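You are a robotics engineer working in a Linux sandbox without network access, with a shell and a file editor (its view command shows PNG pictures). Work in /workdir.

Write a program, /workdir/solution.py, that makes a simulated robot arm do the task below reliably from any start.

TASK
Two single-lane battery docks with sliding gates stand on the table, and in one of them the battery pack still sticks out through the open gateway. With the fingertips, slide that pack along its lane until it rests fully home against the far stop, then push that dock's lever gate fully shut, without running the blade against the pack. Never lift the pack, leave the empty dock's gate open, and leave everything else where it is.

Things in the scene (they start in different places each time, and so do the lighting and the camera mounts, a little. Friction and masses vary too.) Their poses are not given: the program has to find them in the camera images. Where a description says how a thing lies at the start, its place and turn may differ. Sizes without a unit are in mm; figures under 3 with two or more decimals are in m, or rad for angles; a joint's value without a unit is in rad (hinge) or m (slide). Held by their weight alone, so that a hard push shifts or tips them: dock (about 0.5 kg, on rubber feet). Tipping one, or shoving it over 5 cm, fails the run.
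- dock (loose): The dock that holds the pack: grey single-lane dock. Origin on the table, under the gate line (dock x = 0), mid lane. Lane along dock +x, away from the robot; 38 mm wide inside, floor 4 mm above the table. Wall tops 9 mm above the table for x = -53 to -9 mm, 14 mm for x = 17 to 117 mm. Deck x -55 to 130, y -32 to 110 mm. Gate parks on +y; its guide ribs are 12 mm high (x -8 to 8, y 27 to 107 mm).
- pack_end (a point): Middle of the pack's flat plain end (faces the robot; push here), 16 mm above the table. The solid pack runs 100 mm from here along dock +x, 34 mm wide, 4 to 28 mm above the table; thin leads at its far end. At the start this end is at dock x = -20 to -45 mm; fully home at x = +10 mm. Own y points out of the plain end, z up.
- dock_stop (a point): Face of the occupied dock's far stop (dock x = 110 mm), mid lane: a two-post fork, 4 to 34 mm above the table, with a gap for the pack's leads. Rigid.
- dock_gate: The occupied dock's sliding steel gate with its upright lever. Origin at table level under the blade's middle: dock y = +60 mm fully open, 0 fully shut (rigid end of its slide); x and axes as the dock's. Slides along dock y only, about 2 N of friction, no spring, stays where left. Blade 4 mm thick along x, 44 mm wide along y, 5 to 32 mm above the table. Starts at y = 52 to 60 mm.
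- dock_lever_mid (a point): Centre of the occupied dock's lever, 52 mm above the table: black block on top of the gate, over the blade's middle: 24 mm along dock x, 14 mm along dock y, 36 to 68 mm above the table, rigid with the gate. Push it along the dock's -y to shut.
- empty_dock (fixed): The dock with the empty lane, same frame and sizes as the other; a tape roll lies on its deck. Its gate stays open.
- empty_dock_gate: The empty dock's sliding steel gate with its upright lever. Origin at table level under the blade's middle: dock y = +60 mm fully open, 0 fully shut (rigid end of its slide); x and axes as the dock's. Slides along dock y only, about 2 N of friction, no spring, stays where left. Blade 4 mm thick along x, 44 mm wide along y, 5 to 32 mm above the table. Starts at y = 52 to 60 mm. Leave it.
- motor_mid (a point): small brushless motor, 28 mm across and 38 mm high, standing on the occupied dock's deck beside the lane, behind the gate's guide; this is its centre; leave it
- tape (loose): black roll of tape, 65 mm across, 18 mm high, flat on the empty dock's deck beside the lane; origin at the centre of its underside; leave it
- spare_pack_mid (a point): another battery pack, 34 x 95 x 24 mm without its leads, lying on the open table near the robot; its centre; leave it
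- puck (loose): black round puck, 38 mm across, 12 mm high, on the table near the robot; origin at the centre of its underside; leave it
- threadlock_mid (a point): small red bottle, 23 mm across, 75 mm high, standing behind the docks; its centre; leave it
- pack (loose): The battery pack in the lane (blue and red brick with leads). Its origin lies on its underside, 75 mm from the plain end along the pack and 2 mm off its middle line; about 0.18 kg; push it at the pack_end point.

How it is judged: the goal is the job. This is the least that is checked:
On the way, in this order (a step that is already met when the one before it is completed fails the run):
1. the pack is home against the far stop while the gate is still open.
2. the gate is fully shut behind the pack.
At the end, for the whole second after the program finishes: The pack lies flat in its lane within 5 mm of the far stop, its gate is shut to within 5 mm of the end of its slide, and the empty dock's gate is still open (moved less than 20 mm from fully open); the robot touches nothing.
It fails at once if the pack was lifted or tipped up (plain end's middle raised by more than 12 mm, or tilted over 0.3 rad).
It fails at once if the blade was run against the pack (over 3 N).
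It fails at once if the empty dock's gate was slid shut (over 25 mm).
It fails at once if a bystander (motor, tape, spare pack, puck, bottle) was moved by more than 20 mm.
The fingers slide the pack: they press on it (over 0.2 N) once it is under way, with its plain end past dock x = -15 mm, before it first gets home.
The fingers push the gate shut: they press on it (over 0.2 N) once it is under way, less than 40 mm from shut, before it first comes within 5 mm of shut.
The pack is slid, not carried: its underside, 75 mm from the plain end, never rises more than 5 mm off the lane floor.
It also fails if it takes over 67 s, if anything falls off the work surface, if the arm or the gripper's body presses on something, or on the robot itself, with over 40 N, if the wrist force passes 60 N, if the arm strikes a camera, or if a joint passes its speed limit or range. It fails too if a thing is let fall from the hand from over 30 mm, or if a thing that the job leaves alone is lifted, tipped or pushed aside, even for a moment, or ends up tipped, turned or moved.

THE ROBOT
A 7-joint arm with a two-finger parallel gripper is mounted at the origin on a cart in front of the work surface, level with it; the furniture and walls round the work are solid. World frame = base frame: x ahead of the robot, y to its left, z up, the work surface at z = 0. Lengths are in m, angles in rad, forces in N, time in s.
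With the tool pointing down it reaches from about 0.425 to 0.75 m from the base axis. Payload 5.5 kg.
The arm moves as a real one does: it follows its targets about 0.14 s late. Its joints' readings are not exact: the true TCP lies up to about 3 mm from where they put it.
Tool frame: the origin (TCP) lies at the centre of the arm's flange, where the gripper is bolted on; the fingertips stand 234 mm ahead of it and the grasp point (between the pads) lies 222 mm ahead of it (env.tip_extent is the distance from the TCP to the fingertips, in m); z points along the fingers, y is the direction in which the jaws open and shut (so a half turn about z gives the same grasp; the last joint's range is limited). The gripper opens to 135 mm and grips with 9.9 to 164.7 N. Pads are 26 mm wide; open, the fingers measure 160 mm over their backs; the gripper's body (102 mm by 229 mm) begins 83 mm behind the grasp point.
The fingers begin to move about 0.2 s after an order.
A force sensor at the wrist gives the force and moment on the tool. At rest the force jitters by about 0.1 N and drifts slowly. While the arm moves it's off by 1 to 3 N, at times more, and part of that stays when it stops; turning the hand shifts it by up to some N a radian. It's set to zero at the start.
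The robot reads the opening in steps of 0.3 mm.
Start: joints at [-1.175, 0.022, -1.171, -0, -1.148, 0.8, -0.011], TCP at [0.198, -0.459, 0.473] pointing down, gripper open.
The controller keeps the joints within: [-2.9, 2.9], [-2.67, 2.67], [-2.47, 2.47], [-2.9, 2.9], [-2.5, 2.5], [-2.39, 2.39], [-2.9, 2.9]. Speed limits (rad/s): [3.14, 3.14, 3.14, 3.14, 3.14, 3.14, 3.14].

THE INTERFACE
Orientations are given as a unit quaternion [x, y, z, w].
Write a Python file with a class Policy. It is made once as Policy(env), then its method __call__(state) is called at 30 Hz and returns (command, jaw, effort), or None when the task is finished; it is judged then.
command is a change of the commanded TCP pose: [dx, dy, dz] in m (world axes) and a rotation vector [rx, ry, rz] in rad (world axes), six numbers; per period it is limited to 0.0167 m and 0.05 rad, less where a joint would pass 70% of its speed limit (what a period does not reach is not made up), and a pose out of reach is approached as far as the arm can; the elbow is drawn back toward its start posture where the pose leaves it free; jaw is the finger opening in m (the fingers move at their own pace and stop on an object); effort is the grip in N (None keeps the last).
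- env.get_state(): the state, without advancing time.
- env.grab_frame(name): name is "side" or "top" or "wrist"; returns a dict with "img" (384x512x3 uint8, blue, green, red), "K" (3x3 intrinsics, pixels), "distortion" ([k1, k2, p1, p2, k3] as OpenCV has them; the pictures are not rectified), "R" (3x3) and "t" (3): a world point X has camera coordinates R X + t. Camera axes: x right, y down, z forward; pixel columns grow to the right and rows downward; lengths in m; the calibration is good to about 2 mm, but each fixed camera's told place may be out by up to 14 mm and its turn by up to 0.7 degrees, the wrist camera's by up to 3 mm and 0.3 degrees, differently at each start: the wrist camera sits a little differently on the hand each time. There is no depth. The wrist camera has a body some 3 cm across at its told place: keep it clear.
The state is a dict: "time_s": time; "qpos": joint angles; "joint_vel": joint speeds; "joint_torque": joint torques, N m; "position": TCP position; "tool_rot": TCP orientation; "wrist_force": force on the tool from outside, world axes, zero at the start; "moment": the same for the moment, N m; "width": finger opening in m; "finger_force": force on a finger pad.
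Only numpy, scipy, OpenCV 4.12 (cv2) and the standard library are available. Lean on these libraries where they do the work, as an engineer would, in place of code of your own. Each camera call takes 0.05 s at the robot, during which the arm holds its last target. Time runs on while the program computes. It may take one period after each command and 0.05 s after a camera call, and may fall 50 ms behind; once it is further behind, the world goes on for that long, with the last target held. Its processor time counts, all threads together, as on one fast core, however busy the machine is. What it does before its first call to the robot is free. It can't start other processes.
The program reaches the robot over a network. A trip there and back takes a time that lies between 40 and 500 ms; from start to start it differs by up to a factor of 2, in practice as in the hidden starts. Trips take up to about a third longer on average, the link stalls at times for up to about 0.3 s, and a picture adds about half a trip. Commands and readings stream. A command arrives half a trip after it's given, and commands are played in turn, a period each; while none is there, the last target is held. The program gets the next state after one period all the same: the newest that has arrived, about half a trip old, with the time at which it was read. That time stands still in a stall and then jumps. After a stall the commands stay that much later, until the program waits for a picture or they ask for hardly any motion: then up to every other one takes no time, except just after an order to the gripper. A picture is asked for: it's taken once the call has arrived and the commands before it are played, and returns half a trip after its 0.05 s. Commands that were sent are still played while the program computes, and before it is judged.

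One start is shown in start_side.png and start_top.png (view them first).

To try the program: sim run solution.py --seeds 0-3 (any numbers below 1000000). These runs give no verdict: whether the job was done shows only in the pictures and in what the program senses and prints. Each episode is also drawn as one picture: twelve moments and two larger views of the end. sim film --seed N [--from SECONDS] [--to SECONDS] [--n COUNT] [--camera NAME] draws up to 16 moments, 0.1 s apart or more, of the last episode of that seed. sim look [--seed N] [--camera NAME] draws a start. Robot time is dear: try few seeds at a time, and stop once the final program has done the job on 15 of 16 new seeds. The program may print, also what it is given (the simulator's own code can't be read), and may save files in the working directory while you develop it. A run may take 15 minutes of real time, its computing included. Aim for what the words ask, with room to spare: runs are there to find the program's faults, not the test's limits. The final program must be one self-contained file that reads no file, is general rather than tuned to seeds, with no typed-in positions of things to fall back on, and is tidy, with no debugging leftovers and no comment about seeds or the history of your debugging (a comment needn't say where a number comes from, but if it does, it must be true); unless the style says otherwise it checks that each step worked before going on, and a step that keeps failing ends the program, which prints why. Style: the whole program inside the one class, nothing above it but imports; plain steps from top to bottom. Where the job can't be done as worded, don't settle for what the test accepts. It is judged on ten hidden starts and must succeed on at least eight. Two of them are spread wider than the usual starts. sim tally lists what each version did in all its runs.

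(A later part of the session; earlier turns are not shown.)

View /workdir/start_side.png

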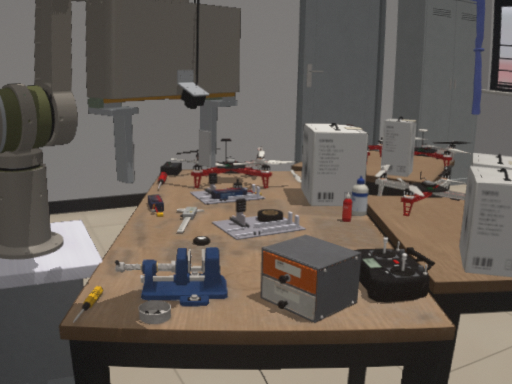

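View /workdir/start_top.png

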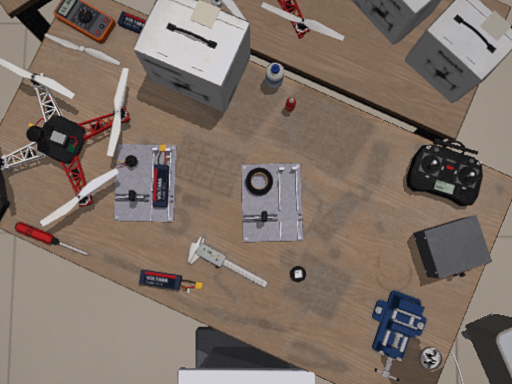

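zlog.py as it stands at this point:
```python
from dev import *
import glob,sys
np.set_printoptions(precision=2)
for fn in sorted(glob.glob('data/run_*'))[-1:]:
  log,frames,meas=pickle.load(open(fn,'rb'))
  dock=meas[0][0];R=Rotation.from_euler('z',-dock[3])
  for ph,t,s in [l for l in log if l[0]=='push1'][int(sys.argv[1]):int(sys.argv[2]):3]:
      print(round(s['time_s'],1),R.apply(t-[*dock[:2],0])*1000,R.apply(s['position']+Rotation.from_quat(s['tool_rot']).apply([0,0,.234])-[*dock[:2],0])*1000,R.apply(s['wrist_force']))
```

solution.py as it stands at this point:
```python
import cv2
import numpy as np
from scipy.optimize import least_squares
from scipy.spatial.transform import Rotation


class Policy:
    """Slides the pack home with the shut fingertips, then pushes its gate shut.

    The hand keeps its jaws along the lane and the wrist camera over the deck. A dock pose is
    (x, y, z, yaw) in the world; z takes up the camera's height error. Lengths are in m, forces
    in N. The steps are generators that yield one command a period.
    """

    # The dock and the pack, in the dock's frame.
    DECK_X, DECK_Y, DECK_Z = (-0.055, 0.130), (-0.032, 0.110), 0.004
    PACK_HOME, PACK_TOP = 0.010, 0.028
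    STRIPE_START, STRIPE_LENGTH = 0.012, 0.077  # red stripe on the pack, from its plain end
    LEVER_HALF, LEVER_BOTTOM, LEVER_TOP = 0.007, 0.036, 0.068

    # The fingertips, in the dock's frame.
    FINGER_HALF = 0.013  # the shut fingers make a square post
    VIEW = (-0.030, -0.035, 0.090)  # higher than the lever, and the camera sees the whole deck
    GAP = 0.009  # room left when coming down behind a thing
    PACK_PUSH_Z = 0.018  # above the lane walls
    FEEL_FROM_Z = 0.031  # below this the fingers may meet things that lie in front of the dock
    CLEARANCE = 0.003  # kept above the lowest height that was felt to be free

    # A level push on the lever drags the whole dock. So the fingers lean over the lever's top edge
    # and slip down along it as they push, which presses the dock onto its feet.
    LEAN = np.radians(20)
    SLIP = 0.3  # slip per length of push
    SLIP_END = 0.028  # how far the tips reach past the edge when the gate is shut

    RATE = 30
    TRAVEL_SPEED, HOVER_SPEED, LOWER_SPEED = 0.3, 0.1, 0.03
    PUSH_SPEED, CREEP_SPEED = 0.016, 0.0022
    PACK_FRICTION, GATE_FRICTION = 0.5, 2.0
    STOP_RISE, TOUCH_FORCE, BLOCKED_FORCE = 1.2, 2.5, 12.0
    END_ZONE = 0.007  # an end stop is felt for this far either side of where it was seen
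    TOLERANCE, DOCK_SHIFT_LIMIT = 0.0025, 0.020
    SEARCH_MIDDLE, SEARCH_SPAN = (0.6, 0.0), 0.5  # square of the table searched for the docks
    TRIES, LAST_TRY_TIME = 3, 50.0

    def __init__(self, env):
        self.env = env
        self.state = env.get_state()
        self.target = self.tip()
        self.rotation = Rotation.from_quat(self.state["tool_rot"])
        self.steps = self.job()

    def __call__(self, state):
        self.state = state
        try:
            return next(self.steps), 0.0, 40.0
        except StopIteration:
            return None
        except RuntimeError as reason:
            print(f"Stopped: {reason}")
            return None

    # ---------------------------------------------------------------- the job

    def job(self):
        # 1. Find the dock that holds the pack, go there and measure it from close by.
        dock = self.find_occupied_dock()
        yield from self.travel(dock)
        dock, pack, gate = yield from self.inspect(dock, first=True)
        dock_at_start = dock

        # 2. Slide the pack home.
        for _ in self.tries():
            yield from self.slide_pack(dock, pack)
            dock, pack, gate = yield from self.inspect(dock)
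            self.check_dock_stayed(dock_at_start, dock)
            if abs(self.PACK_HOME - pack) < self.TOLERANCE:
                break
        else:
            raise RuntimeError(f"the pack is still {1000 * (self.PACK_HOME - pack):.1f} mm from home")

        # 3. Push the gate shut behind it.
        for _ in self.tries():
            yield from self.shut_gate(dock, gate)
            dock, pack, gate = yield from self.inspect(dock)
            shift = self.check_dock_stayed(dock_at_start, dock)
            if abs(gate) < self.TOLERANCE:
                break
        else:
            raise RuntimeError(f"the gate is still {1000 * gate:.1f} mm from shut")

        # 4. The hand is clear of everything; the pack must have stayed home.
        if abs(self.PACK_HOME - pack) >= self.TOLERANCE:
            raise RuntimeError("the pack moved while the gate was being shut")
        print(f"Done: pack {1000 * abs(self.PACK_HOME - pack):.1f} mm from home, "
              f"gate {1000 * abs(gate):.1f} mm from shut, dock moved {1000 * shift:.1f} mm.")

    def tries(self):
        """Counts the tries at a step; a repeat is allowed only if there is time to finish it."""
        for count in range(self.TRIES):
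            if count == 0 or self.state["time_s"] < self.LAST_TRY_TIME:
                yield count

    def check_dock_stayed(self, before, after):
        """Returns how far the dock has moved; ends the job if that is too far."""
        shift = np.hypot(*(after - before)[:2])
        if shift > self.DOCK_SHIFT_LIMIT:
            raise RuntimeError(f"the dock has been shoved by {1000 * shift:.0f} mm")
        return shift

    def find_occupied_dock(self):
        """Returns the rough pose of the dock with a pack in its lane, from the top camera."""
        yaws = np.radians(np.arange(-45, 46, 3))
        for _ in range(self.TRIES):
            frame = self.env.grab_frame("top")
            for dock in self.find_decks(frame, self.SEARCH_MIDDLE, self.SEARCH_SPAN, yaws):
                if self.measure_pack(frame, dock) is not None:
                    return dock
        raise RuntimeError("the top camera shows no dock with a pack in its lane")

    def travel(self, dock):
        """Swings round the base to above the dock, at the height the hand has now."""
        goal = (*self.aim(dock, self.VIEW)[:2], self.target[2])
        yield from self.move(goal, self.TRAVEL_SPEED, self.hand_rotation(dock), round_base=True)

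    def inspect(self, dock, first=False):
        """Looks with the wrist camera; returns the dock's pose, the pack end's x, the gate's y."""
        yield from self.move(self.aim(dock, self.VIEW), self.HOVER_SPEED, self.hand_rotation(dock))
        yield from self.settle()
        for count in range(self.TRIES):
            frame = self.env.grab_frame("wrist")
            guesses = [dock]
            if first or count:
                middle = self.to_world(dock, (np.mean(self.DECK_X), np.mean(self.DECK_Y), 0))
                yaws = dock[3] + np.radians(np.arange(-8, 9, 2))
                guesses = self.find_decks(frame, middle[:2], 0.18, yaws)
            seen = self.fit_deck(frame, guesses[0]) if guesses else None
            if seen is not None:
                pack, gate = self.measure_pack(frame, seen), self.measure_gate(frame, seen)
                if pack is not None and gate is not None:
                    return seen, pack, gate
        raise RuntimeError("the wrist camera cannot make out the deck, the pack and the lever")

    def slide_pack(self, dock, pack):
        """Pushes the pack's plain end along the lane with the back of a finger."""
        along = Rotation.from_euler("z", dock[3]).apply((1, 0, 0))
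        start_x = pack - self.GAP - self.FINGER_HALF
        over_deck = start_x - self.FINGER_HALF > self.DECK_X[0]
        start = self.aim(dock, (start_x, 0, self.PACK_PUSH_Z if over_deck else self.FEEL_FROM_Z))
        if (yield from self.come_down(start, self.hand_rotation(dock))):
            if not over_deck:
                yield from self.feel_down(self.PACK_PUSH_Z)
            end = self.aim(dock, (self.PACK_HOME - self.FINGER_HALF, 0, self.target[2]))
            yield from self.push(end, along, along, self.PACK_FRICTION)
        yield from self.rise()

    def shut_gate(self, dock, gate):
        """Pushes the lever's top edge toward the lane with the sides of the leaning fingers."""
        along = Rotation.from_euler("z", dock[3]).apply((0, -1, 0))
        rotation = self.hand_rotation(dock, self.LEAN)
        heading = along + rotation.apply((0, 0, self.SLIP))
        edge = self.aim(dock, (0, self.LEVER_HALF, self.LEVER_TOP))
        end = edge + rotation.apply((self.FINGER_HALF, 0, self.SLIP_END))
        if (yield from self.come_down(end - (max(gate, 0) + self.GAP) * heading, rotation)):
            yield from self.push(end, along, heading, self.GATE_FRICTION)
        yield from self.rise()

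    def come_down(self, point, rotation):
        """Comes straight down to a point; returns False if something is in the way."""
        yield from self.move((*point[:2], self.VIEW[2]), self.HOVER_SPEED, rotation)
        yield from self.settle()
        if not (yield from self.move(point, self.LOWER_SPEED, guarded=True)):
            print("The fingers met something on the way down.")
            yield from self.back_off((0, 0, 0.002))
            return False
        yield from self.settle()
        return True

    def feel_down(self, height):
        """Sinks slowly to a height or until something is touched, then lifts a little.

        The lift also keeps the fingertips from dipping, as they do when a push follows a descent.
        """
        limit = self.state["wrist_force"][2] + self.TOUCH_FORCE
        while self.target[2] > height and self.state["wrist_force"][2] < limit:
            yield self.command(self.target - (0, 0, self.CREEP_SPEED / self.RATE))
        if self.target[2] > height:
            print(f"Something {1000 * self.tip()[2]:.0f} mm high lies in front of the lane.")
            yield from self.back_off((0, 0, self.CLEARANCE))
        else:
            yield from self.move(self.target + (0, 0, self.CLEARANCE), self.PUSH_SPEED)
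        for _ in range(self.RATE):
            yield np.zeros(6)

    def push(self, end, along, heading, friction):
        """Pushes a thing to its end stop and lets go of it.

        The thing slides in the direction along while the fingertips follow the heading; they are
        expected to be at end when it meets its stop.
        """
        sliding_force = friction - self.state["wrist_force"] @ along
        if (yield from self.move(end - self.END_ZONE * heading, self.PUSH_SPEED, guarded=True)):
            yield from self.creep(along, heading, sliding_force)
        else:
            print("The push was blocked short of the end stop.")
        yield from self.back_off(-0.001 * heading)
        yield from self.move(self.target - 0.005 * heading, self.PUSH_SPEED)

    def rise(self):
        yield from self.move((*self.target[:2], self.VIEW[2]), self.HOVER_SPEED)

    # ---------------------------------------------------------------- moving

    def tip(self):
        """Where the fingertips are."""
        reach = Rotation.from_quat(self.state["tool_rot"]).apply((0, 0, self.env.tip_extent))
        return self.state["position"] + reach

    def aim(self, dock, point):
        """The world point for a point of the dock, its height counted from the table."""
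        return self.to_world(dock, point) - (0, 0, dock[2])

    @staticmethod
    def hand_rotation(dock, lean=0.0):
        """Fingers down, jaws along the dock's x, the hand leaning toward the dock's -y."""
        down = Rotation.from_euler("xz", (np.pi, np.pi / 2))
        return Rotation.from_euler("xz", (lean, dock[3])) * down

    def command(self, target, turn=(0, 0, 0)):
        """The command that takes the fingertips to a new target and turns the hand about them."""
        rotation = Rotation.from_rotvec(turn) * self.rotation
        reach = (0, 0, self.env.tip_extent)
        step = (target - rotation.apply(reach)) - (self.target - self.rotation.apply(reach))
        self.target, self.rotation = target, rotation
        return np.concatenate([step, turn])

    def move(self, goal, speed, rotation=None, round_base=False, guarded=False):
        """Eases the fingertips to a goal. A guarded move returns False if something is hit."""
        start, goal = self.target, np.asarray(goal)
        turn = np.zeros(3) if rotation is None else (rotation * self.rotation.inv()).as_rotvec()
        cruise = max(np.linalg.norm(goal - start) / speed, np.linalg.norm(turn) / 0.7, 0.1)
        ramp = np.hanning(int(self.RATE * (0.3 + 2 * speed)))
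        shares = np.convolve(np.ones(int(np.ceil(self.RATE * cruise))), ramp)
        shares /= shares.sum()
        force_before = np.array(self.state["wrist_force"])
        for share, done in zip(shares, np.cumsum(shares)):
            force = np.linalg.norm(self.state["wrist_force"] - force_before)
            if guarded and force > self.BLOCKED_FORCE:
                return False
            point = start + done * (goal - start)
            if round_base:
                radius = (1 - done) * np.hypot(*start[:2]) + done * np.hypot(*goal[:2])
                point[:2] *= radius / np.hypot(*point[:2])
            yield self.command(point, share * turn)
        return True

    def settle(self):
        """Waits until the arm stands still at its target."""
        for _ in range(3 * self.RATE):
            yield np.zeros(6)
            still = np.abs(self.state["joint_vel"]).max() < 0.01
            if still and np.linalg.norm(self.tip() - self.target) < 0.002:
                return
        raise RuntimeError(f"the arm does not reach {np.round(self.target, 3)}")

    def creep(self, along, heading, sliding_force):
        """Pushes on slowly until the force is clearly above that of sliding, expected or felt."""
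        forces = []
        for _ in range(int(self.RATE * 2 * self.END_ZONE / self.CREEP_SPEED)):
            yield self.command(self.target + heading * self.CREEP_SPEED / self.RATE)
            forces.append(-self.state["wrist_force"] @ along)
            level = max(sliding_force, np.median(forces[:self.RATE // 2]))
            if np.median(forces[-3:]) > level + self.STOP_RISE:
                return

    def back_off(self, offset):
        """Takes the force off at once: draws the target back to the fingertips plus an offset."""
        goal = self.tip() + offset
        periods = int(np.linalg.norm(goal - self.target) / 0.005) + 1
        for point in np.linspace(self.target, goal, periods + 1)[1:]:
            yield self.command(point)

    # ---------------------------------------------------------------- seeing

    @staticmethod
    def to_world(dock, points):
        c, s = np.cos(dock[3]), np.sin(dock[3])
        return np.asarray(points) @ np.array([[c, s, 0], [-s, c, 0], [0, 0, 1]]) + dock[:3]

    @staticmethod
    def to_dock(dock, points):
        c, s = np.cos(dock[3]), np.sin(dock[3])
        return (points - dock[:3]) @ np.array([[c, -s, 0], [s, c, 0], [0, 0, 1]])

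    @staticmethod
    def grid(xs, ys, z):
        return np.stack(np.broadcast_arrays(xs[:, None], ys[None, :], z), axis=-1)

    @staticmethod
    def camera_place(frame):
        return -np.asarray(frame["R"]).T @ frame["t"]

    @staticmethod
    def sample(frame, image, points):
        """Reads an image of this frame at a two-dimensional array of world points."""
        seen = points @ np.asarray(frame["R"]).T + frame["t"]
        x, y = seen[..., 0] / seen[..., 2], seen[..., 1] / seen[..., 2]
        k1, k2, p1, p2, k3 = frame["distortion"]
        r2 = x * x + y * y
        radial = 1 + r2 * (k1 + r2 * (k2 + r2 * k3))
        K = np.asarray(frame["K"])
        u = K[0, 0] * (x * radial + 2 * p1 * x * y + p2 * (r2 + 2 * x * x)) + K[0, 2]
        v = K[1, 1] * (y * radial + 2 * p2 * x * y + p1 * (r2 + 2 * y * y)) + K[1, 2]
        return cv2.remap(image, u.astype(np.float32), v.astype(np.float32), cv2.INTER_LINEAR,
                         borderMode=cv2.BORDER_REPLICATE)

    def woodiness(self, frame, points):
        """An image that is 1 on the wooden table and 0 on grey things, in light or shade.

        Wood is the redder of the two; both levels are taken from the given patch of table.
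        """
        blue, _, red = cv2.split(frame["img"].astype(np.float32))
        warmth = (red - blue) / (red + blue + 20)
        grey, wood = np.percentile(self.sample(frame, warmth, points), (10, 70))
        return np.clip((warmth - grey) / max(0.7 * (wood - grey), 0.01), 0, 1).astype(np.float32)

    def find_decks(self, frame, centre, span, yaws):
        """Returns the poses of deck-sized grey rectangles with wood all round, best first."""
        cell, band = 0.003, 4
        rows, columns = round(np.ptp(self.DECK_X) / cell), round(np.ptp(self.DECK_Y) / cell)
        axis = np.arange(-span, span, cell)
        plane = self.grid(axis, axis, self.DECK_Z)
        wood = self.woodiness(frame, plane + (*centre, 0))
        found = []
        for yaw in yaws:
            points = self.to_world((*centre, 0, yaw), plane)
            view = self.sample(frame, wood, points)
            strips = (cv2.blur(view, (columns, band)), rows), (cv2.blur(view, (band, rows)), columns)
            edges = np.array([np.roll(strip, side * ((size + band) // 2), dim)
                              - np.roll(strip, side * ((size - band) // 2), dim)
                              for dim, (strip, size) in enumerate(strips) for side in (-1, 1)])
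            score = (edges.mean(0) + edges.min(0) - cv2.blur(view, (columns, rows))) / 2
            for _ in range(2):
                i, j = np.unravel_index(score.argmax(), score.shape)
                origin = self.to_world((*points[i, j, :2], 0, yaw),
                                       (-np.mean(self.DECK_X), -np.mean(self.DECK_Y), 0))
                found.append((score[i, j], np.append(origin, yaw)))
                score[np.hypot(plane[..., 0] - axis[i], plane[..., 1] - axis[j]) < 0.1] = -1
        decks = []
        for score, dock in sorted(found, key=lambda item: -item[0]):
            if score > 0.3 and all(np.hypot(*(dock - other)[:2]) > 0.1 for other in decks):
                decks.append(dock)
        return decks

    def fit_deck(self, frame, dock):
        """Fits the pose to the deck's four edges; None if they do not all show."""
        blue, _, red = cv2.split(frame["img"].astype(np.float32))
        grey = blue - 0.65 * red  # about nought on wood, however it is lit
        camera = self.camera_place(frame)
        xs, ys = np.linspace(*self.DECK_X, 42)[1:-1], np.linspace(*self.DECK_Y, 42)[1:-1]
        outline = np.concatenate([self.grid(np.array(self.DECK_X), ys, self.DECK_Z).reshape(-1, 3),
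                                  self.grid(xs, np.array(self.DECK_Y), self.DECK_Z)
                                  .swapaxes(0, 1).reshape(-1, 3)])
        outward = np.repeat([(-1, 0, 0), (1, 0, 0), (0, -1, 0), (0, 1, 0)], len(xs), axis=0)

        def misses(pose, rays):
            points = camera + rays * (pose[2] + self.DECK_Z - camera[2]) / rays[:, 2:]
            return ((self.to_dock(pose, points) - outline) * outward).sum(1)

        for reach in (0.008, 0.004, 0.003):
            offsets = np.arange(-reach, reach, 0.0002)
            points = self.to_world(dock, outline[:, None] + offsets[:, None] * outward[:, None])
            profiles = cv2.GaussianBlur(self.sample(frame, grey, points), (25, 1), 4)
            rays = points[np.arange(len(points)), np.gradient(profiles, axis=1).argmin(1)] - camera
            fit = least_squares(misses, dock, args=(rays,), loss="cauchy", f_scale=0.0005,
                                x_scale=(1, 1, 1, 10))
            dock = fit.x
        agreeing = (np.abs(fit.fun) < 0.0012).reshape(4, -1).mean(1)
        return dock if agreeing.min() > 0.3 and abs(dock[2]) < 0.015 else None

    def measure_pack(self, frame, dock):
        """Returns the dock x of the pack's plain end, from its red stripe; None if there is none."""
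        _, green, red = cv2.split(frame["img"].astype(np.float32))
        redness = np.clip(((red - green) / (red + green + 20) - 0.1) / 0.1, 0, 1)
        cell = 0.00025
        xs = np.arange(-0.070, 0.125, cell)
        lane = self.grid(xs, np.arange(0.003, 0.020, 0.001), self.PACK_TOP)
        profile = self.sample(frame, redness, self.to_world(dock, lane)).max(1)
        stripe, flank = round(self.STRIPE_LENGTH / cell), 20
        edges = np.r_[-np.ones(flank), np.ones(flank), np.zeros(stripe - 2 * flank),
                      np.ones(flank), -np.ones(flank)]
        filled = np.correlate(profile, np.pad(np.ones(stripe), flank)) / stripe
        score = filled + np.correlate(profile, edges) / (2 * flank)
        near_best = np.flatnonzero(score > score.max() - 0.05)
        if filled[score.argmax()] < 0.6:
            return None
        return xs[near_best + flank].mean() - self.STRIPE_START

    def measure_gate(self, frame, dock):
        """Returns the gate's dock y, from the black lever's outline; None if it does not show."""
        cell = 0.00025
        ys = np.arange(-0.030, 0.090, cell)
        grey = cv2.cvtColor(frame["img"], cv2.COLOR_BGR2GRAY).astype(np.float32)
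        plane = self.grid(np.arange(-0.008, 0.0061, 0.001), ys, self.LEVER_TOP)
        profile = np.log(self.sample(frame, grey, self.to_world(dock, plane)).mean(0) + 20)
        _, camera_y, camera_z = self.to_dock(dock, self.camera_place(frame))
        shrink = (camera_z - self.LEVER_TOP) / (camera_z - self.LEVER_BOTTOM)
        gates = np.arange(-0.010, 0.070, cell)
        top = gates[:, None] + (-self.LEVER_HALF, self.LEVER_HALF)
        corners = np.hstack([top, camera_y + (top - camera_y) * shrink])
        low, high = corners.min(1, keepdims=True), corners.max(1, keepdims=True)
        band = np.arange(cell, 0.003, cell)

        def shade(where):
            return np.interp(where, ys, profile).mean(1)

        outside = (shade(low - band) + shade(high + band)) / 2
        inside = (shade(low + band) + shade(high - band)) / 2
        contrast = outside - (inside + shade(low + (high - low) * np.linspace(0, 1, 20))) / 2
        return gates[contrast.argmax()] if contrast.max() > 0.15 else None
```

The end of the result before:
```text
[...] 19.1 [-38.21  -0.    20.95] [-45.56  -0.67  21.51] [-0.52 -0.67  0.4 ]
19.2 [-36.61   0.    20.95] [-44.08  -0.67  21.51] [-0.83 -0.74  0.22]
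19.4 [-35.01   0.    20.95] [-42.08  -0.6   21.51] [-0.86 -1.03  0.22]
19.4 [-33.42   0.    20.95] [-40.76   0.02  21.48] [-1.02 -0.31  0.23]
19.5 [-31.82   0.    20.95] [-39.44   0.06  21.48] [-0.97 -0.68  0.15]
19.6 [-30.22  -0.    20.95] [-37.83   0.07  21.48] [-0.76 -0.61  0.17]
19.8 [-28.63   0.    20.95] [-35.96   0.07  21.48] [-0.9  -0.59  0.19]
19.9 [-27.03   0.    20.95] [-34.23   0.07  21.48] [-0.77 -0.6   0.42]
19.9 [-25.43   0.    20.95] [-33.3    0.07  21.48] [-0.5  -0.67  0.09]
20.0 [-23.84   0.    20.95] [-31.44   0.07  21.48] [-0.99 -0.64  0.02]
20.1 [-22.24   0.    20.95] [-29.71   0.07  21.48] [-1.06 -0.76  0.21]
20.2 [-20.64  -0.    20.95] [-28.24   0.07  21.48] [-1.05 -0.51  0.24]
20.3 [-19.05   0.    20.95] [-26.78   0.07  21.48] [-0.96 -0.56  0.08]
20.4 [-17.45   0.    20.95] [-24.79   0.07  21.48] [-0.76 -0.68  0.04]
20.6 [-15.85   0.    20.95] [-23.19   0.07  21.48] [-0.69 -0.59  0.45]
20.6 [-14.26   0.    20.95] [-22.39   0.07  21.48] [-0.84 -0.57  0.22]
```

```bash
cd /workdir; python3 - <<'E'
s=open('solution.py').read()
def rep(a,b):
    global s
    assert s.count(a)==1,a
    s=s.replace(a,b)
rep('''felt to be free
''','''felt to be free
    GATE_PUSH_X = -0.007  # toward the robot, away from things that overhang the back of the deck
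''')
rep("(0, self.LEVER_HALF, self.LEVER_TOP)","(self.GATE_PUSH_X, self.LEVER_HALF, self.LEVER_TOP)")
open('solution.py','w').write(s)
E
cat solution.py wrap.txt > dbg.py; sim run dbg.py --seeds 28; echo "    PACK_PUSH_Z=0.012" >> dbg.py; sim run dbg.py --seeds 1009; python3 plot.py 2; python3 zlog.py 310 430
```

View /workdir/m.png

```text
seed 28: ran (45.24 s, 0.17 s of it while the program computed)
  peaks (forces smoothed over 0.04 s; joint_speed as a share of its limit): {'wrist_N': 7.81, 'joint_speed': 0.33}
  printed:
    t=6.1 dock [ 5.424e+02  1.974e+02 -4.000e-01] yaw -13.06 pack -25.50 gate 51.50
    t=28.0 dock [ 5.432e+02  1.973e+02 -3.000e-01] yaw -12.86 pack 9.88 gate 52.00
    t=43.4 dock [ 5.432e+02  1.968e+02 -2.000e-01] yaw -12.76 pack 9.88 gate 0.25
    Done: pack 0.1 mm from home, gate 0.3 mm from shut, dock moved 1.0 mm.
seed 28 drawn, picture: /workdir/pics/film_25_28.png
1 run
seed 1009: ran (55.9 s, 0.37 s of it while the program computed)
  peaks (forces smoothed over 0.04 s; joint_speed as a share of its limit): {'wrist_N': 43.92, 'joint_speed': 0.33}
  printed:
    t=5.6 dock [ 4.907e+02  5.630e+01 -2.000e-01] yaw -5.82 pack -41.75 gate 60.00
    Something 18 mm high lies in front of the lane.
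    The push was blocked short of the end stop.
    t=21.8 dock [ 4.907e+02  5.640e+01 -2.000e-01] yaw -5.81 pack -41.87 gate 60.00
    Something 18 mm high lies in front of the lane.
    The push was blocked short of the end stop.
    t=38.0 dock [ 4.907e+02  5.630e+01 -2.000e-01] yaw -5.81 pack -41.87 gate 60.00
    Something 18 mm high lies in front of the lane.
    The push was blocked short of the end stop.
    t=54.0 dock [ 4.907e+02  5.640e+01 -2.000e-01] yaw -5.82 pack -41.87 gate 60.00
    Stopped: the pack is still 51.9 mm from home
seed 1009 drawn, picture: /workdir/pics/film_26_1009.png
1 run
63324462.pkl 1 max pos -9.0 max tg -9.0 Fmax 19.8 dock shift [0.0796 0.0157 0.0161 0.2293]
63324462.pkl 2 max pos 40.1 max tg 39.7 Fmax 16.9 dock shift [ 0.0046 -0.0147 -0.0062 -0.048 ]
33209091.pkl 1 max pos -9.0 max tg -9.0 Fmax 19.8 dock shift [0.0796 0.0157 0.0161 0.2293]
33209091.pkl 2 max pos 40.1 max tg 39.7 Fmax 16.9 dock shift [ 0.0046 -0.0147 -0.0062 -0.048 ]
16.3 [-63.75   0.    17.07] [-63.41  -0.73  18.69] [-0.49 -0.49 -0.16]
16.4 [-63.75   0.    16.85] [-63.57  -0.76  18.49] [-0.53 -0.42 -0.04]
16.5 [-63.75   0.    16.63] [-63.73  -0.8   18.2 ] [-1.21 -0.47 -0.24]
16.6 [-63.75   0.    16.41] [-63.8   -0.82  17.98] [-0.53 -0.53  0.  ]
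16.8 [-63.55  -0.76  20.64] [-63.55  -0.76  17.64] [-3.07 -0.99  8.36]
16.8 [-63.55  -0.76  20.64] [-63.55  -0.76  17.63] [-2.88 -0.99  8.87]
16.9 [-63.55  -0.76  20.64] [-63.55  -0.76  17.63] [-2.77 -0.9   9.1 ]
17.0 [-63.55  -0.76  20.64] [-63.55  -0.76  17.63] [-2.72 -1.05  8.93]
17.1 [-63.55  -0.76  20.64] [-63.55  -0.76  17.63] [-2.84 -1.06  8.91]
17.3 [-63.55  -0.76  20.64] [-63.55  -0.76  17.63] [-2.74 -1.01  9.03]
17.3 [-63.55  -0.76  20.64] [-63.55  -0.76  17.63] [-2.78 -0.95  8.98]
17.4 [-63.55  -0.76  20.64] [-63.55  -0.76  17.63] [-2.78 -1.03  8.97]
17.5 [-63.55  -0.76  20.64] [-63.55  -0.76  17.63] [-2.75 -0.97  9.03]
17.6 [-63.55  -0.76  20.64] [-63.55  -0.76  17.63] [-2.8  -0.99  9.02]
17.7 [-63.55  -0.76  20.64] [-63.55  -0.76  17.63] [-2.85 -1.01  9.01]
17.9 [-63.45  -0.76  20.64] [-63.55  -0.76  17.63] [-2.75 -0.97  9.08]
17.9 [-62.47  -0.74  20.64] [-63.55  -0.76  17.63] [-2.85 -0.98  8.97]
18.1 [-60.9   -0.72  20.64] [-63.55  -0.76  17.63] [-2.8  -0.97  9.  ]
18.1 [-59.31  -0.7   20.64] [-63.55  -0.76  17.63] [-2.76 -0.96  9.02]
18.2 [-57.72  -0.68  20.64] [-63.55  -0.76  17.63] [-2.75 -0.98  9.04]
18.3 [-56.13  -0.65  20.64] [-63.55  -0.76  17.63] [-2.82 -0.92  9.08]
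18.4 [-59.79  -0.69  19.1 ] [-63.51  -0.75  17.57] [-9.33 -2.45 21.49]
18.6 [-64.53  -0.75  17.57] [-63.48  -0.74  17.51] [-14.21  -3.71  27.46]
18.6 [-65.11  -0.75  17.57] [-63.47  -0.74  17.49] [-15.75  -4.02  29.91]
18.7 [-66.51  -0.75  17.57] [-63.43  -0.78  17.45] [-20.36  -0.04  33.33]
18.9 [-68.01  -0.75  17.57] [-63.54  -0.82  17.45] [-5.23  4.67 33.29]
19.0 [-69.22  -0.75  17.57] [-63.54  -0.81  17.44] [-6.27  4.38 39.52]
19.1 [-69.51  -0.75  17.57] [-63.54  -0.82  17.46] [-5.4   4.69 39.43]
19.1 [-69.51  -0.75  17.59] [-63.54  -0.82  17.48] [-3.99  4.83 37.77]
19.2 [-69.51  -0.75  18.58] [-63.56  -0.83  17.51] [-2.59  4.79 35.34]
19.4 [-69.51  -0.75  22.83] [-63.57  -0.83  17.54] [-1.11  4.99 32.78]
19.4 [-69.51  -0.75  30.87] [-63.58  -0.84  17.55] [-0.49  5.13 32.07]
19.5 [-69.51  -0.75  40.61] [-63.59  -0.84  17.57] [ 1.44  5.47 26.77]
19.6 [-69.51  -0.75  50.49] [-63.69  -0.9   17.68] [5.42 3.88 7.44]
19.8 [-69.51  -0.75  60.37] [-67.12  -1.76  18.41] [ 0.59 -0.36 -0.53]
19.9 [-69.51  -0.75  70.25] [-70.41  -2.54  25.18] [-0.74 -0.78 -0.75]
19.9 [-69.51  -0.75  79.69] [-70.29  -2.35  31.54] [ 0.19 -1.15 -0.68]
20.0 [-69.51  -0.75  86.61] [-69.43  -1.74  45.11] [-0.77 -1.02 -0.59]
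20.1 [-69.51  -0.75  89.57] [-69.17  -1.46  57.05] [-1.11 -0.92 -0.31]
20.2 [-69.51  -0.75  90.  ] [-69.14  -1.36  66.65] [-0.87 -0.36 -0.3 ]
```

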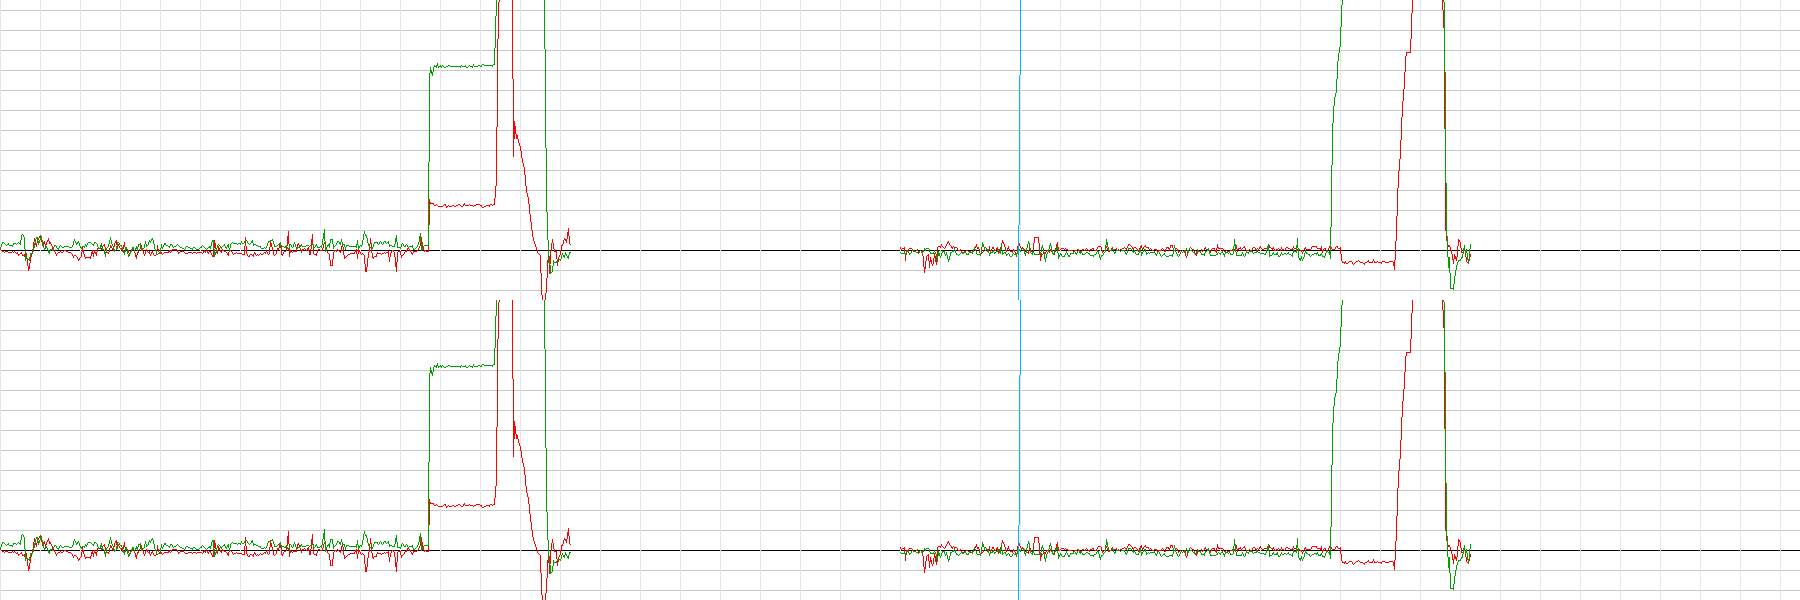

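```bash
cd /workdir; python3 - <<'E'
s=open('solution.py').read()
def rep(a,b):
    global s
    assert s.count(a)==1,a
    s=s.replace(a,b)
a=s.index('    PACK_PUSH_Z = ');b=s.index('    GATE_PUSH_X')
s=s[:a]+'''    PACK_PUSH_Z = 0.019  # above the lane walls
    FEEL_FROM_Z, FEEL_TO_Z = 0.029, 0.015  # things lying in front of the dock may be met here
    CLEARANCE = 0.004  # joint friction makes the fingertips dip up to 3 mm as a push starts
    RELEASE = (0, 0, 0.010)  # a lift large enough to get the joints moving off a contact
'''+s[b:]
rep("self.feel_down(self.PACK_PUSH_Z)","self.feel_down()")
rep('''            print("The fingers met something on the way down.")
            yield from self.back_off((0, 0, 0.002))
            return False
''','''            return False
''')
a=s.index('    def feel_down');b=s.index('    def push')
s=s[:a]+'''    def feel_down(self):
        """Sinks slowly to find how low the way is free, then takes up a height clear of that."""
        limit = self.state["wrist_force"][2] + self.TOUCH_FORCE
        while self.target[2] > self.FEEL_TO_Z:
            yield self.command(self.target - (0, 0, self.CREEP_SPEED / self.RATE))
            if self.state["wrist_force"][2] > limit:
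                print(f"Something {1000 * self.tip()[2]:.0f} mm high lies in front of the lane.")
                break
        clear = (*self.target[:2], self.tip()[2] + self.CLEARANCE)
        yield from self.back_off(self.RELEASE)
        yield from self.settle()
        yield from self.move(clear, self.PUSH_SPEED)
        yield from self.settle()

'''+s[b:]
rep('''        else:
            print("The push was blocked short of the end stop.")
        yield from self.back_off(-0.001 * heading)
        yield from self.move(self.target - 0.005 * heading, self.PUSH_SPEED)
''','''            yield from self.back_off(-0.001 * heading)
            yield from self.move(self.target - 0.005 * heading, self.PUSH_SPEED)
''')
rep('''self.BLOCKED_FORCE:
                return False''','''self.BLOCKED_FORCE:
                print(f"The fingers were blocked at {np.round(self.tip(), 3)}.")
                yield from self.back_off(self.RELEASE)
                return False''')
rep("A guarded move returns False if something is hit.","A guarded move lifts off a hit and returns False.")
rep("range(3 * self.RATE)","range(4 * self.RATE)")
open('solution.py','w').write(s)
w=open('wrap.txt').read()
w=w.replace(" or np.linalg.norm(state['wrist_force'])>35:"," or np.linalg.norm(state['wrist_force'])>45:")
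open('wrap.txt','w').write(w)
E
cat solution.py wrap.txt > dbg.py; sim run dbg.py --seeds 1009;  python3 zlog.py 290 480; sim run dbg.py --seeds 4; python3 plot.py 2; python3 zlog.py 290 480
```

View /workdir/m.png

```text
seed 1009: ran (45.78 s, 0.27 s of it while the program computed)
  peaks (forces smoothed over 0.04 s; joint_speed as a share of its limit): {'wrist_N': 10.65, 'joint_speed': 0.33}
  printed:
    t=5.6 dock [ 4.907e+02  5.630e+01 -2.000e-01] yaw -5.82 pack -41.75 gate 60.00
    Something 18 mm high lies in front of the lane.
    t=29.9 dock [ 4.907e+02  5.640e+01 -1.000e-01] yaw -5.82 pack 9.75 gate 59.75
    t=43.9 dock [ 4.908e+02  5.640e+01 -3.000e-01] yaw -5.80 pack 10.00 gate 1.25
    Done: pack 0.0 mm from home, gate 1.3 mm from shut, dock moved 0.1 mm.
seed 1009 drawn, picture: /workdir/pics/film_27_1009.png
1 run
15.7 [-63.75   0.    16.68] [-63.41  -0.74  18.37] [-0.44 -0.42  0.13]
15.8 [-63.75   0.    16.46] [-63.72  -0.81  17.89] [-0.46 -0.28 -0.05]
15.9 [-63.75   0.    16.24] [-63.79  -0.83  17.79] [-0.39 -0.4  -0.07]
16.0 [-63.75  -0.55  23.8 ] [-63.75  -0.82  17.62] [-3.31 -1.03 10.6 ]
16.1 [-63.75  -0.82  27.62] [-63.75  -0.82  17.62] [-3.34 -1.08 10.35]
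16.2 [-63.75  -0.82  27.62] [-63.75  -0.82  17.62] [-3.34 -1.11 10.29]
16.2 [-63.75  -0.82  27.62] [-63.75  -0.82  17.62] [-3.38 -1.09 10.25]
16.3 [-63.75  -0.82  27.62] [-63.74  -0.82  17.64] [-3.95 -1.39  6.88]
16.5 [-63.75  -0.82  27.62] [-63.44  -0.75  20.4 ] [-1.04 -0.24 -0.04]
16.6 [-63.75  -0.82  27.62] [-64.45  -0.99  22.9 ] [-0.9  -0.42 -0.05]
16.6 [-63.75  -0.82  27.62] [-64.18  -0.93  24.45] [-0.44 -0.51  0.12]
16.8 [-63.75  -0.82  27.62] [-63.78  -0.83  26.48] [-0.7  -0.53  0.14]
16.9 [-63.75  -0.82  27.62] [-63.66  -1.05  27.12] [-0.4  -0.86 -0.03]
16.9 [-63.75  -0.78  27.34] [-63.56  -1.29  27.63] [-0.42 -0.62 -0.12]
17.1 [-63.75  -0.62  26.12] [-63.55  -1.45  27.96] [-0.28 -0.6   0.01]
17.1 [-63.75  -0.41  24.62] [-63.57  -1.48  28.04] [-0.41 -0.76 -0.03]
17.3 [-63.75  -0.21  23.12] [-63.6   -1.5   28.11] [-0.52 -0.61 -0.1 ]
17.4 [-63.75  -0.04  21.91] [-63.6   -1.5   28.11] [-0.53 -0.65 -0.11]
17.5 [-63.75   0.    21.62] [-63.6   -1.5   28.11] [-0.58 -0.49 -0.12]
17.6 [-63.75   0.    21.62] [-63.6   -1.5   28.11] [-0.49 -0.68 -0.09]
17.7 [-63.75   0.    21.62] [-63.66  -1.52  28.04] [ 0.55 -0.32  0.36]
17.8 [-63.75   0.    21.62] [-64.36  -1.68  26.98] [-0.36 -0.28 -0.32]
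17.9 [-63.75   0.    21.62] [-63.21  -1.41  25.67] [-0.45 -0.1  -0.1 ]
17.9 [-63.75   0.    21.62] [-63.12  -1.39  24.88] [-0.45 -0.45 -0.11]
18.1 [-63.75   0.    21.62] [-63.51  -1.48  23.42] [-0.25 -0.51 -0.2 ]
18.2 [-63.75   0.    21.62] [-63.57  -1.49  22.95] [-0.4  -0.34 -0.04]
18.2 [-63.73   0.    21.62] [-63.59  -1.5   22.67] [-0.53 -0.38 -0.04]
18.3 [-63.11   0.    21.62] [-63.59  -1.5   22.41] [-0.54 -0.33 -0.05]
18.5 [-61.62   0.    21.62] [-63.68  -1.05  22.25] [-0.57 -0.61 -0.1 ]
18.6 [-60.02   0.    21.62] [-63.71  -0.82  22.21] [-0.48 -0.58 -0.02]
18.7 [-58.43   0.    21.62] [-63.72  -0.73  22.17] [-0.52 -0.54  0.13]
18.8 [-56.83   0.    21.62] [-63.72  -0.72  21.62] [-0.42 -0.57  0.13]
18.9 [-55.24  -0.    21.62] [-63.73  -0.72  20.16] [-0.52 -0.47  0.22]
19.0 [-53.64   0.    21.62] [-63.19  -0.59  18.99] [-0.88 -0.32 -0.3 ]
19.1 [-52.04   0.    21.62] [-60.36   0.08  19.75] [-0.44 -0.49  0.23]
19.2 [-50.45   0.    21.62] [-57.36   0.8   20.67] [-0.27 -1.03 -0.28]
19.3 [-48.85  -0.    21.62] [-54.81   1.27  21.31] [ 0.05 -0.83 -0.17]
19.4 [-47.25   0.    21.62] [-53.68   0.62  21.74] [-0.67 -0.47 -0.13]
19.5 [-45.66  -0.    21.62] [-52.47   0.21  21.91] [-0.63 -0.54 -0.04]
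19.6 [-44.06   0.    21.62] [-51.09   0.1   22.01] [-0.91 -0.71 -0.32]
19.7 [-42.46   0.    21.62] [-49.73   0.29  22.04] [-0.79 -0.44 -0.33]
19.8 [-40.87   0.    21.62] [-47.86   0.14  22.09] [-0.78 -0.59 -0.19]
19.9 [-39.27   0.    21.62] [-46.28   0.09  22.12] [-0.77 -0.51 -0.38]
19.9 [-37.67   0.    21.62] [-45.23   0.07  22.13] [-0.66 -0.54 -0.49]
20.1 [-36.08   0.    21.62] [-43.12   0.06  22.14] [-0.86 -0.45 -0.28]
20.2 [-34.48   0.    21.62] [-41.79   0.06  22.15] [-0.9  -0.64 -0.29]
20.3 [-32.88   0.    21.62] [-40.07   0.07  22.16] [-0.93 -0.67 -0.24]
20.4 [-31.29   0.    21.62] [-38.75   0.07  22.16] [-0.85 -0.67 -0.52]
20.5 [-29.69   0.    21.62] [-36.75   0.07  22.16] [-0.63 -0.85 -0.29]
20.6 [-28.09  -0.    21.62] [-35.16   0.08  22.16] [-0.87 -0.66  0.11]
20.6 [-26.5    0.    21.62] [-34.89   0.08  22.17] [-0.78 -0.57 -0.02]
20.8 [-24.9   -0.    21.62] [-32.49   0.08  22.17] [-0.8  -0.6   0.01]
20.9 [-23.3    0.    21.62] [-30.39   0.09  22.17] [-0.68 -0.55  0.  ]
21.0 [-21.71   0.    21.62] [-29.58   0.07  22.17] [-0.94 -0.5   0.28]
21.1 [-20.11   0.    21.62] [-28.59   0.07  22.17] [-1.05 -0.47  0.25]
21.2 [-18.51  -0.    21.62] [-26.88   0.08  22.18] [-1.1  -0.59  0.02]
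21.3 [-16.92   0.    21.62] [-25.3    0.08  22.17] [-0.92 -0.62  0.25]
21.4 [-15.32  -0.    21.62] [-23.98   0.08  22.16] [-0.76 -0.43  0.36]
21.5 [-13.73   0.    21.62] [-21.85   0.08  22.16] [-0.84 -0.34  0.07]
21.6 [-12.13  -0.    21.62] [-20.39   0.08  22.16] [-0.72 -0.26  0.06]
21.6 [-10.64   0.    21.62] [-19.59   0.08  22.16] [-0.82 -0.47  0.24]
21.7 [-10.02   0.    21.62] [-17.73   0.08  22.16] [-0.89 -0.29  0.34]
21.9 [-9.93 -0.   21.62] [-15.47   0.08  22.16] [-0.87 -0.27  0.25]
22.0 [-9.71 -0.   21.62] [-13.87   0.08  22.16] [-0.95 -0.68  0.46]
seed 4: ran (45.52 s, 0.33 s of it while the program computed)
  peaks (forces smoothed over 0.04 s; joint_speed as a share of its limit): {'wrist_N': 7.62, 'joint_speed': 0.35}
  printed:
    t=6.2 dock [499.4 172.4  -1.8] yaw -11.42 pack -31.87 gate 58.25
    t=29.2 dock [499.2 172.3  -1.8] yaw -11.44 pack 10.00 gate 58.25
    t=43.8 dock [499.2 172.4  -1.7] yaw -11.46 pack 9.88 gate 1.00
    Done: pack 0.1 mm from home, gate 1.0 mm from shut, dock moved 0.2 mm.
seed 4 drawn, picture: /workdir/pics/film_28_4.png
1 run
54703193.pkl 1 max pos 2.6 max tg 3.9 Fmax 6.4 dock shift [0.0712 0.0588 0.1619 0.1016]
54703193.pkl 2 max pos -1.7 max tg -1.2 Fmax 8.2 dock shift [ 0.026  -0.0422 -0.2232  0.2335]
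60882236.pkl 1 max pos 1.0 max tg 1.8 Fmax 5.9 dock shift [-0.1257 -0.0218  0.0279 -0.2928]
60882236.pkl 2 max pos 0.2 max tg 0.8 Fmax 4.7 dock shift [-0.0367  0.0157  0.0666 -0.3048]
16.2 [-53.87  -0.    16.61] [-53.41  -0.62  17.86] [-1.07  1.56 -0.02]
16.3 [-53.87  -0.    16.39] [-53.57  -0.72  17.68] [-0.95  1.48  0.  ]
16.4 [-53.87  -0.    16.17] [-53.74  -0.83  17.51] [-0.94  1.42 -0.05]
16.5 [-53.87  -0.    15.95] [-53.89  -0.93  17.36] [-0.93  1.51  0.12]
16.6 [-53.87  -0.    15.73] [-53.79  -0.86  17.28] [-0.77  1.2   0.07]
16.7 [-53.87  -0.    15.51] [-53.62  -0.76  17.17] [-1.06  1.29  0.85]
16.8 [-53.87  -0.    15.29] [-53.19  -0.47  16.66] [-0.82  1.52  0.13]
16.9 [-53.87  -0.    15.07] [-53.25  -0.51  16.52] [0.15 1.96 0.58]
17.0 [-53.73  -0.52  22.42] [-53.77  -0.85  16.02] [-0.79  1.5   0.15]
17.1 [-53.65  -0.78  26.13] [-53.93  -0.95  15.86] [-0.82  1.62  0.08]
17.2 [-53.65  -0.78  26.13] [-53.58  -0.73  15.8 ] [-0.77  1.57  0.19]
17.3 [-53.65  -0.78  26.13] [-53.56  -0.72  15.8 ] [-0.91  1.52  0.25]
17.4 [-53.65  -0.78  26.13] [-52.76  -0.19  17.47] [-0.    1.78  0.22]
17.5 [-53.65  -0.78  26.13] [-54.23  -1.15  20.67] [-0.94  1.69  0.22]
17.6 [-53.65  -0.78  26.13] [-54.06  -1.05  23.08] [-0.58  1.57  0.27]
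17.7 [-53.65  -0.78  26.13] [-53.82  -0.89  24.66] [-0.59  1.75  0.06]
17.8 [-53.65  -0.78  26.13] [-53.74  -0.84  25.54] [-0.94  1.88  0.15]
17.9 [-53.66  -0.74  25.84] [-53.8   -0.67  26.1 ] [-0.89  1.87 -0.01]
18.0 [-53.71  -0.58  24.63] [-53.75  -0.77  26.38] [-0.66  1.58  0.03]
18.1 [-53.76  -0.39  23.13] [-53.72  -0.84  26.52] [-0.77  1.47 -0.01]
18.2 [-53.82  -0.19  21.63] [-53.73  -0.88  26.57] [-0.81  1.46  0.05]
18.3 [-53.86  -0.04  20.42] [-53.73  -0.88  26.57] [-0.73  1.55  0.  ]
18.4 [-53.87  -0.    20.13] [-53.73  -0.88  26.57] [-0.73  1.49  0.12]
18.5 [-53.87  -0.    20.13] [-53.73  -0.88  26.57] [-0.62  1.52  0.03]
18.6 [-53.87  -0.    20.13] [-53.73  -0.87  26.57] [-0.74  1.51  0.  ]
18.7 [-53.87  -0.    20.13] [-54.12  -1.13  25.89] [-1.16  1.54  0.12]
18.8 [-53.87  -0.    20.13] [-53.77  -0.9   24.98] [-0.77  1.67  0.07]
18.9 [-53.87  -0.    20.13] [-53.25  -0.56  23.56] [-0.86  1.21  0.2 ]
18.9 [-53.87  -0.    20.13] [-53.49  -0.72  22.65] [-0.74  1.38  0.08]
19.1 [-53.86  -0.    20.13] [-53.67  -0.84  21.44] [-0.65  1.5   0.11]
19.1 [-53.24   0.    20.13] [-53.69  -0.85  21.22] [-0.72  1.54  0.08]
19.3 [-51.76   0.    20.13] [-53.69  -0.85  20.87] [-0.65  1.51 -0.02]
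19.4 [-50.17   0.    20.13] [-53.66  -0.83  20.75] [-0.77  1.52  0.07]
19.5 [-48.59  -0.    20.13] [-53.77  -0.66  20.58] [-0.78  1.56  0.23]
19.6 [-47.    -0.    20.13] [-53.81  -0.64  19.9 ] [-0.85  1.49  0.23]
19.7 [-45.42   0.    20.13] [-53.88  -0.69  18.18] [-0.88  1.56  0.11]
19.8 [-43.83   0.    20.13] [-53.59  -0.5   17.48] [-1.49  1.09 -0.42]
19.9 [-42.25  -0.    20.13] [-50.33   1.35  18.57] [-0.65  1.65  0.28]
20.0 [-40.66   0.    20.13] [-46.9    1.98  19.52] [-0.42  1.4   0.02]
20.1 [-39.07   0.    20.13] [-45.18   1.64  20.  ] [-0.75  1.42  0.11]
20.2 [-37.49   0.    20.13] [-44.26   0.99  20.22] [-0.66  1.62  0.34]
20.3 [-35.9    0.    20.13] [-42.29   0.32  20.4 ] [-1.28  1.35 -0.17]
20.4 [-34.32   0.    20.13] [-40.95   0.12  20.48] [-1.09  1.69 -0.42]
20.5 [-32.73   0.    20.13] [-38.94  -0.01  20.57] [-1.27  1.64 -0.2 ]
20.6 [-31.14  -0.    20.13] [-37.5   -0.06  20.61] [-1.17  1.45 -0.32]
20.7 [-29.56   0.    20.13] [-36.06  -0.09  20.63] [-1.23  1.51 -0.34]
20.8 [-27.97   0.    20.13] [-35.02  -0.09  20.64] [-1.33  1.4  -0.5 ]
20.9 [-26.39  -0.    20.13] [-32.92  -0.09  20.66] [-1.25  1.51 -0.37]
21.0 [-24.8    0.    20.13] [-30.95  -0.09  20.66] [-1.47  1.52 -0.42]
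21.1 [-23.22   0.    20.13] [-29.76  -0.09  20.66] [-1.44  1.57 -0.39]
21.2 [-21.63   0.    20.13] [-28.26  -0.09  20.67] [-1.31  1.69 -0.41]
21.3 [-20.04   0.    20.13] [-27.11  -0.09  20.66] [-1.47  1.43 -0.09]
21.4 [-18.46   0.    20.13] [-26.02  -0.1   20.67] [-1.32  1.57 -0.17]
21.5 [-16.87   0.    20.13] [-23.95  -0.08  20.67] [-1.62  1.83 -0.38]
21.6 [-15.29   0.    20.13] [-22.5   -0.08  20.67] [-1.51  1.4  -0.11]
21.7 [-13.7    0.    20.13] [-20.78  -0.08  20.67] [-1.31  1.55 -0.12]
21.8 [-12.11   0.    20.13] [-19.2   -0.08  20.68] [-1.49  1.52 -0.1 ]
21.9 [-10.63   0.    20.13] [-18.27  -0.08  20.68] [-1.53  1.71 -0.24]
22.0 [-10.02   0.    20.13] [-16.16  -0.08  20.68] [-1.23  1.74 -0.03]
22.1 [-9.93  0.   20.13] [-14.57  -0.08  20.68] [-1.42  1.58 -0.  ]
22.1 [-9.71  0.   20.13] [-13.78  -0.08  20.68] [-1.19  1.69 -0.13]
22.3 [-9.49  0.   20.13] [-11.37  -0.07  20.68] [-1.04  1.76 -0.25]
22.4 [-9.27  0.   20.13] [-10.52  -0.07  20.68] [-1.14  1.72  0.2 ]
22.5 [-9.05  0.   20.13] [-10.24  -0.08  20.67] [-1.44  1.72  0.16]
```

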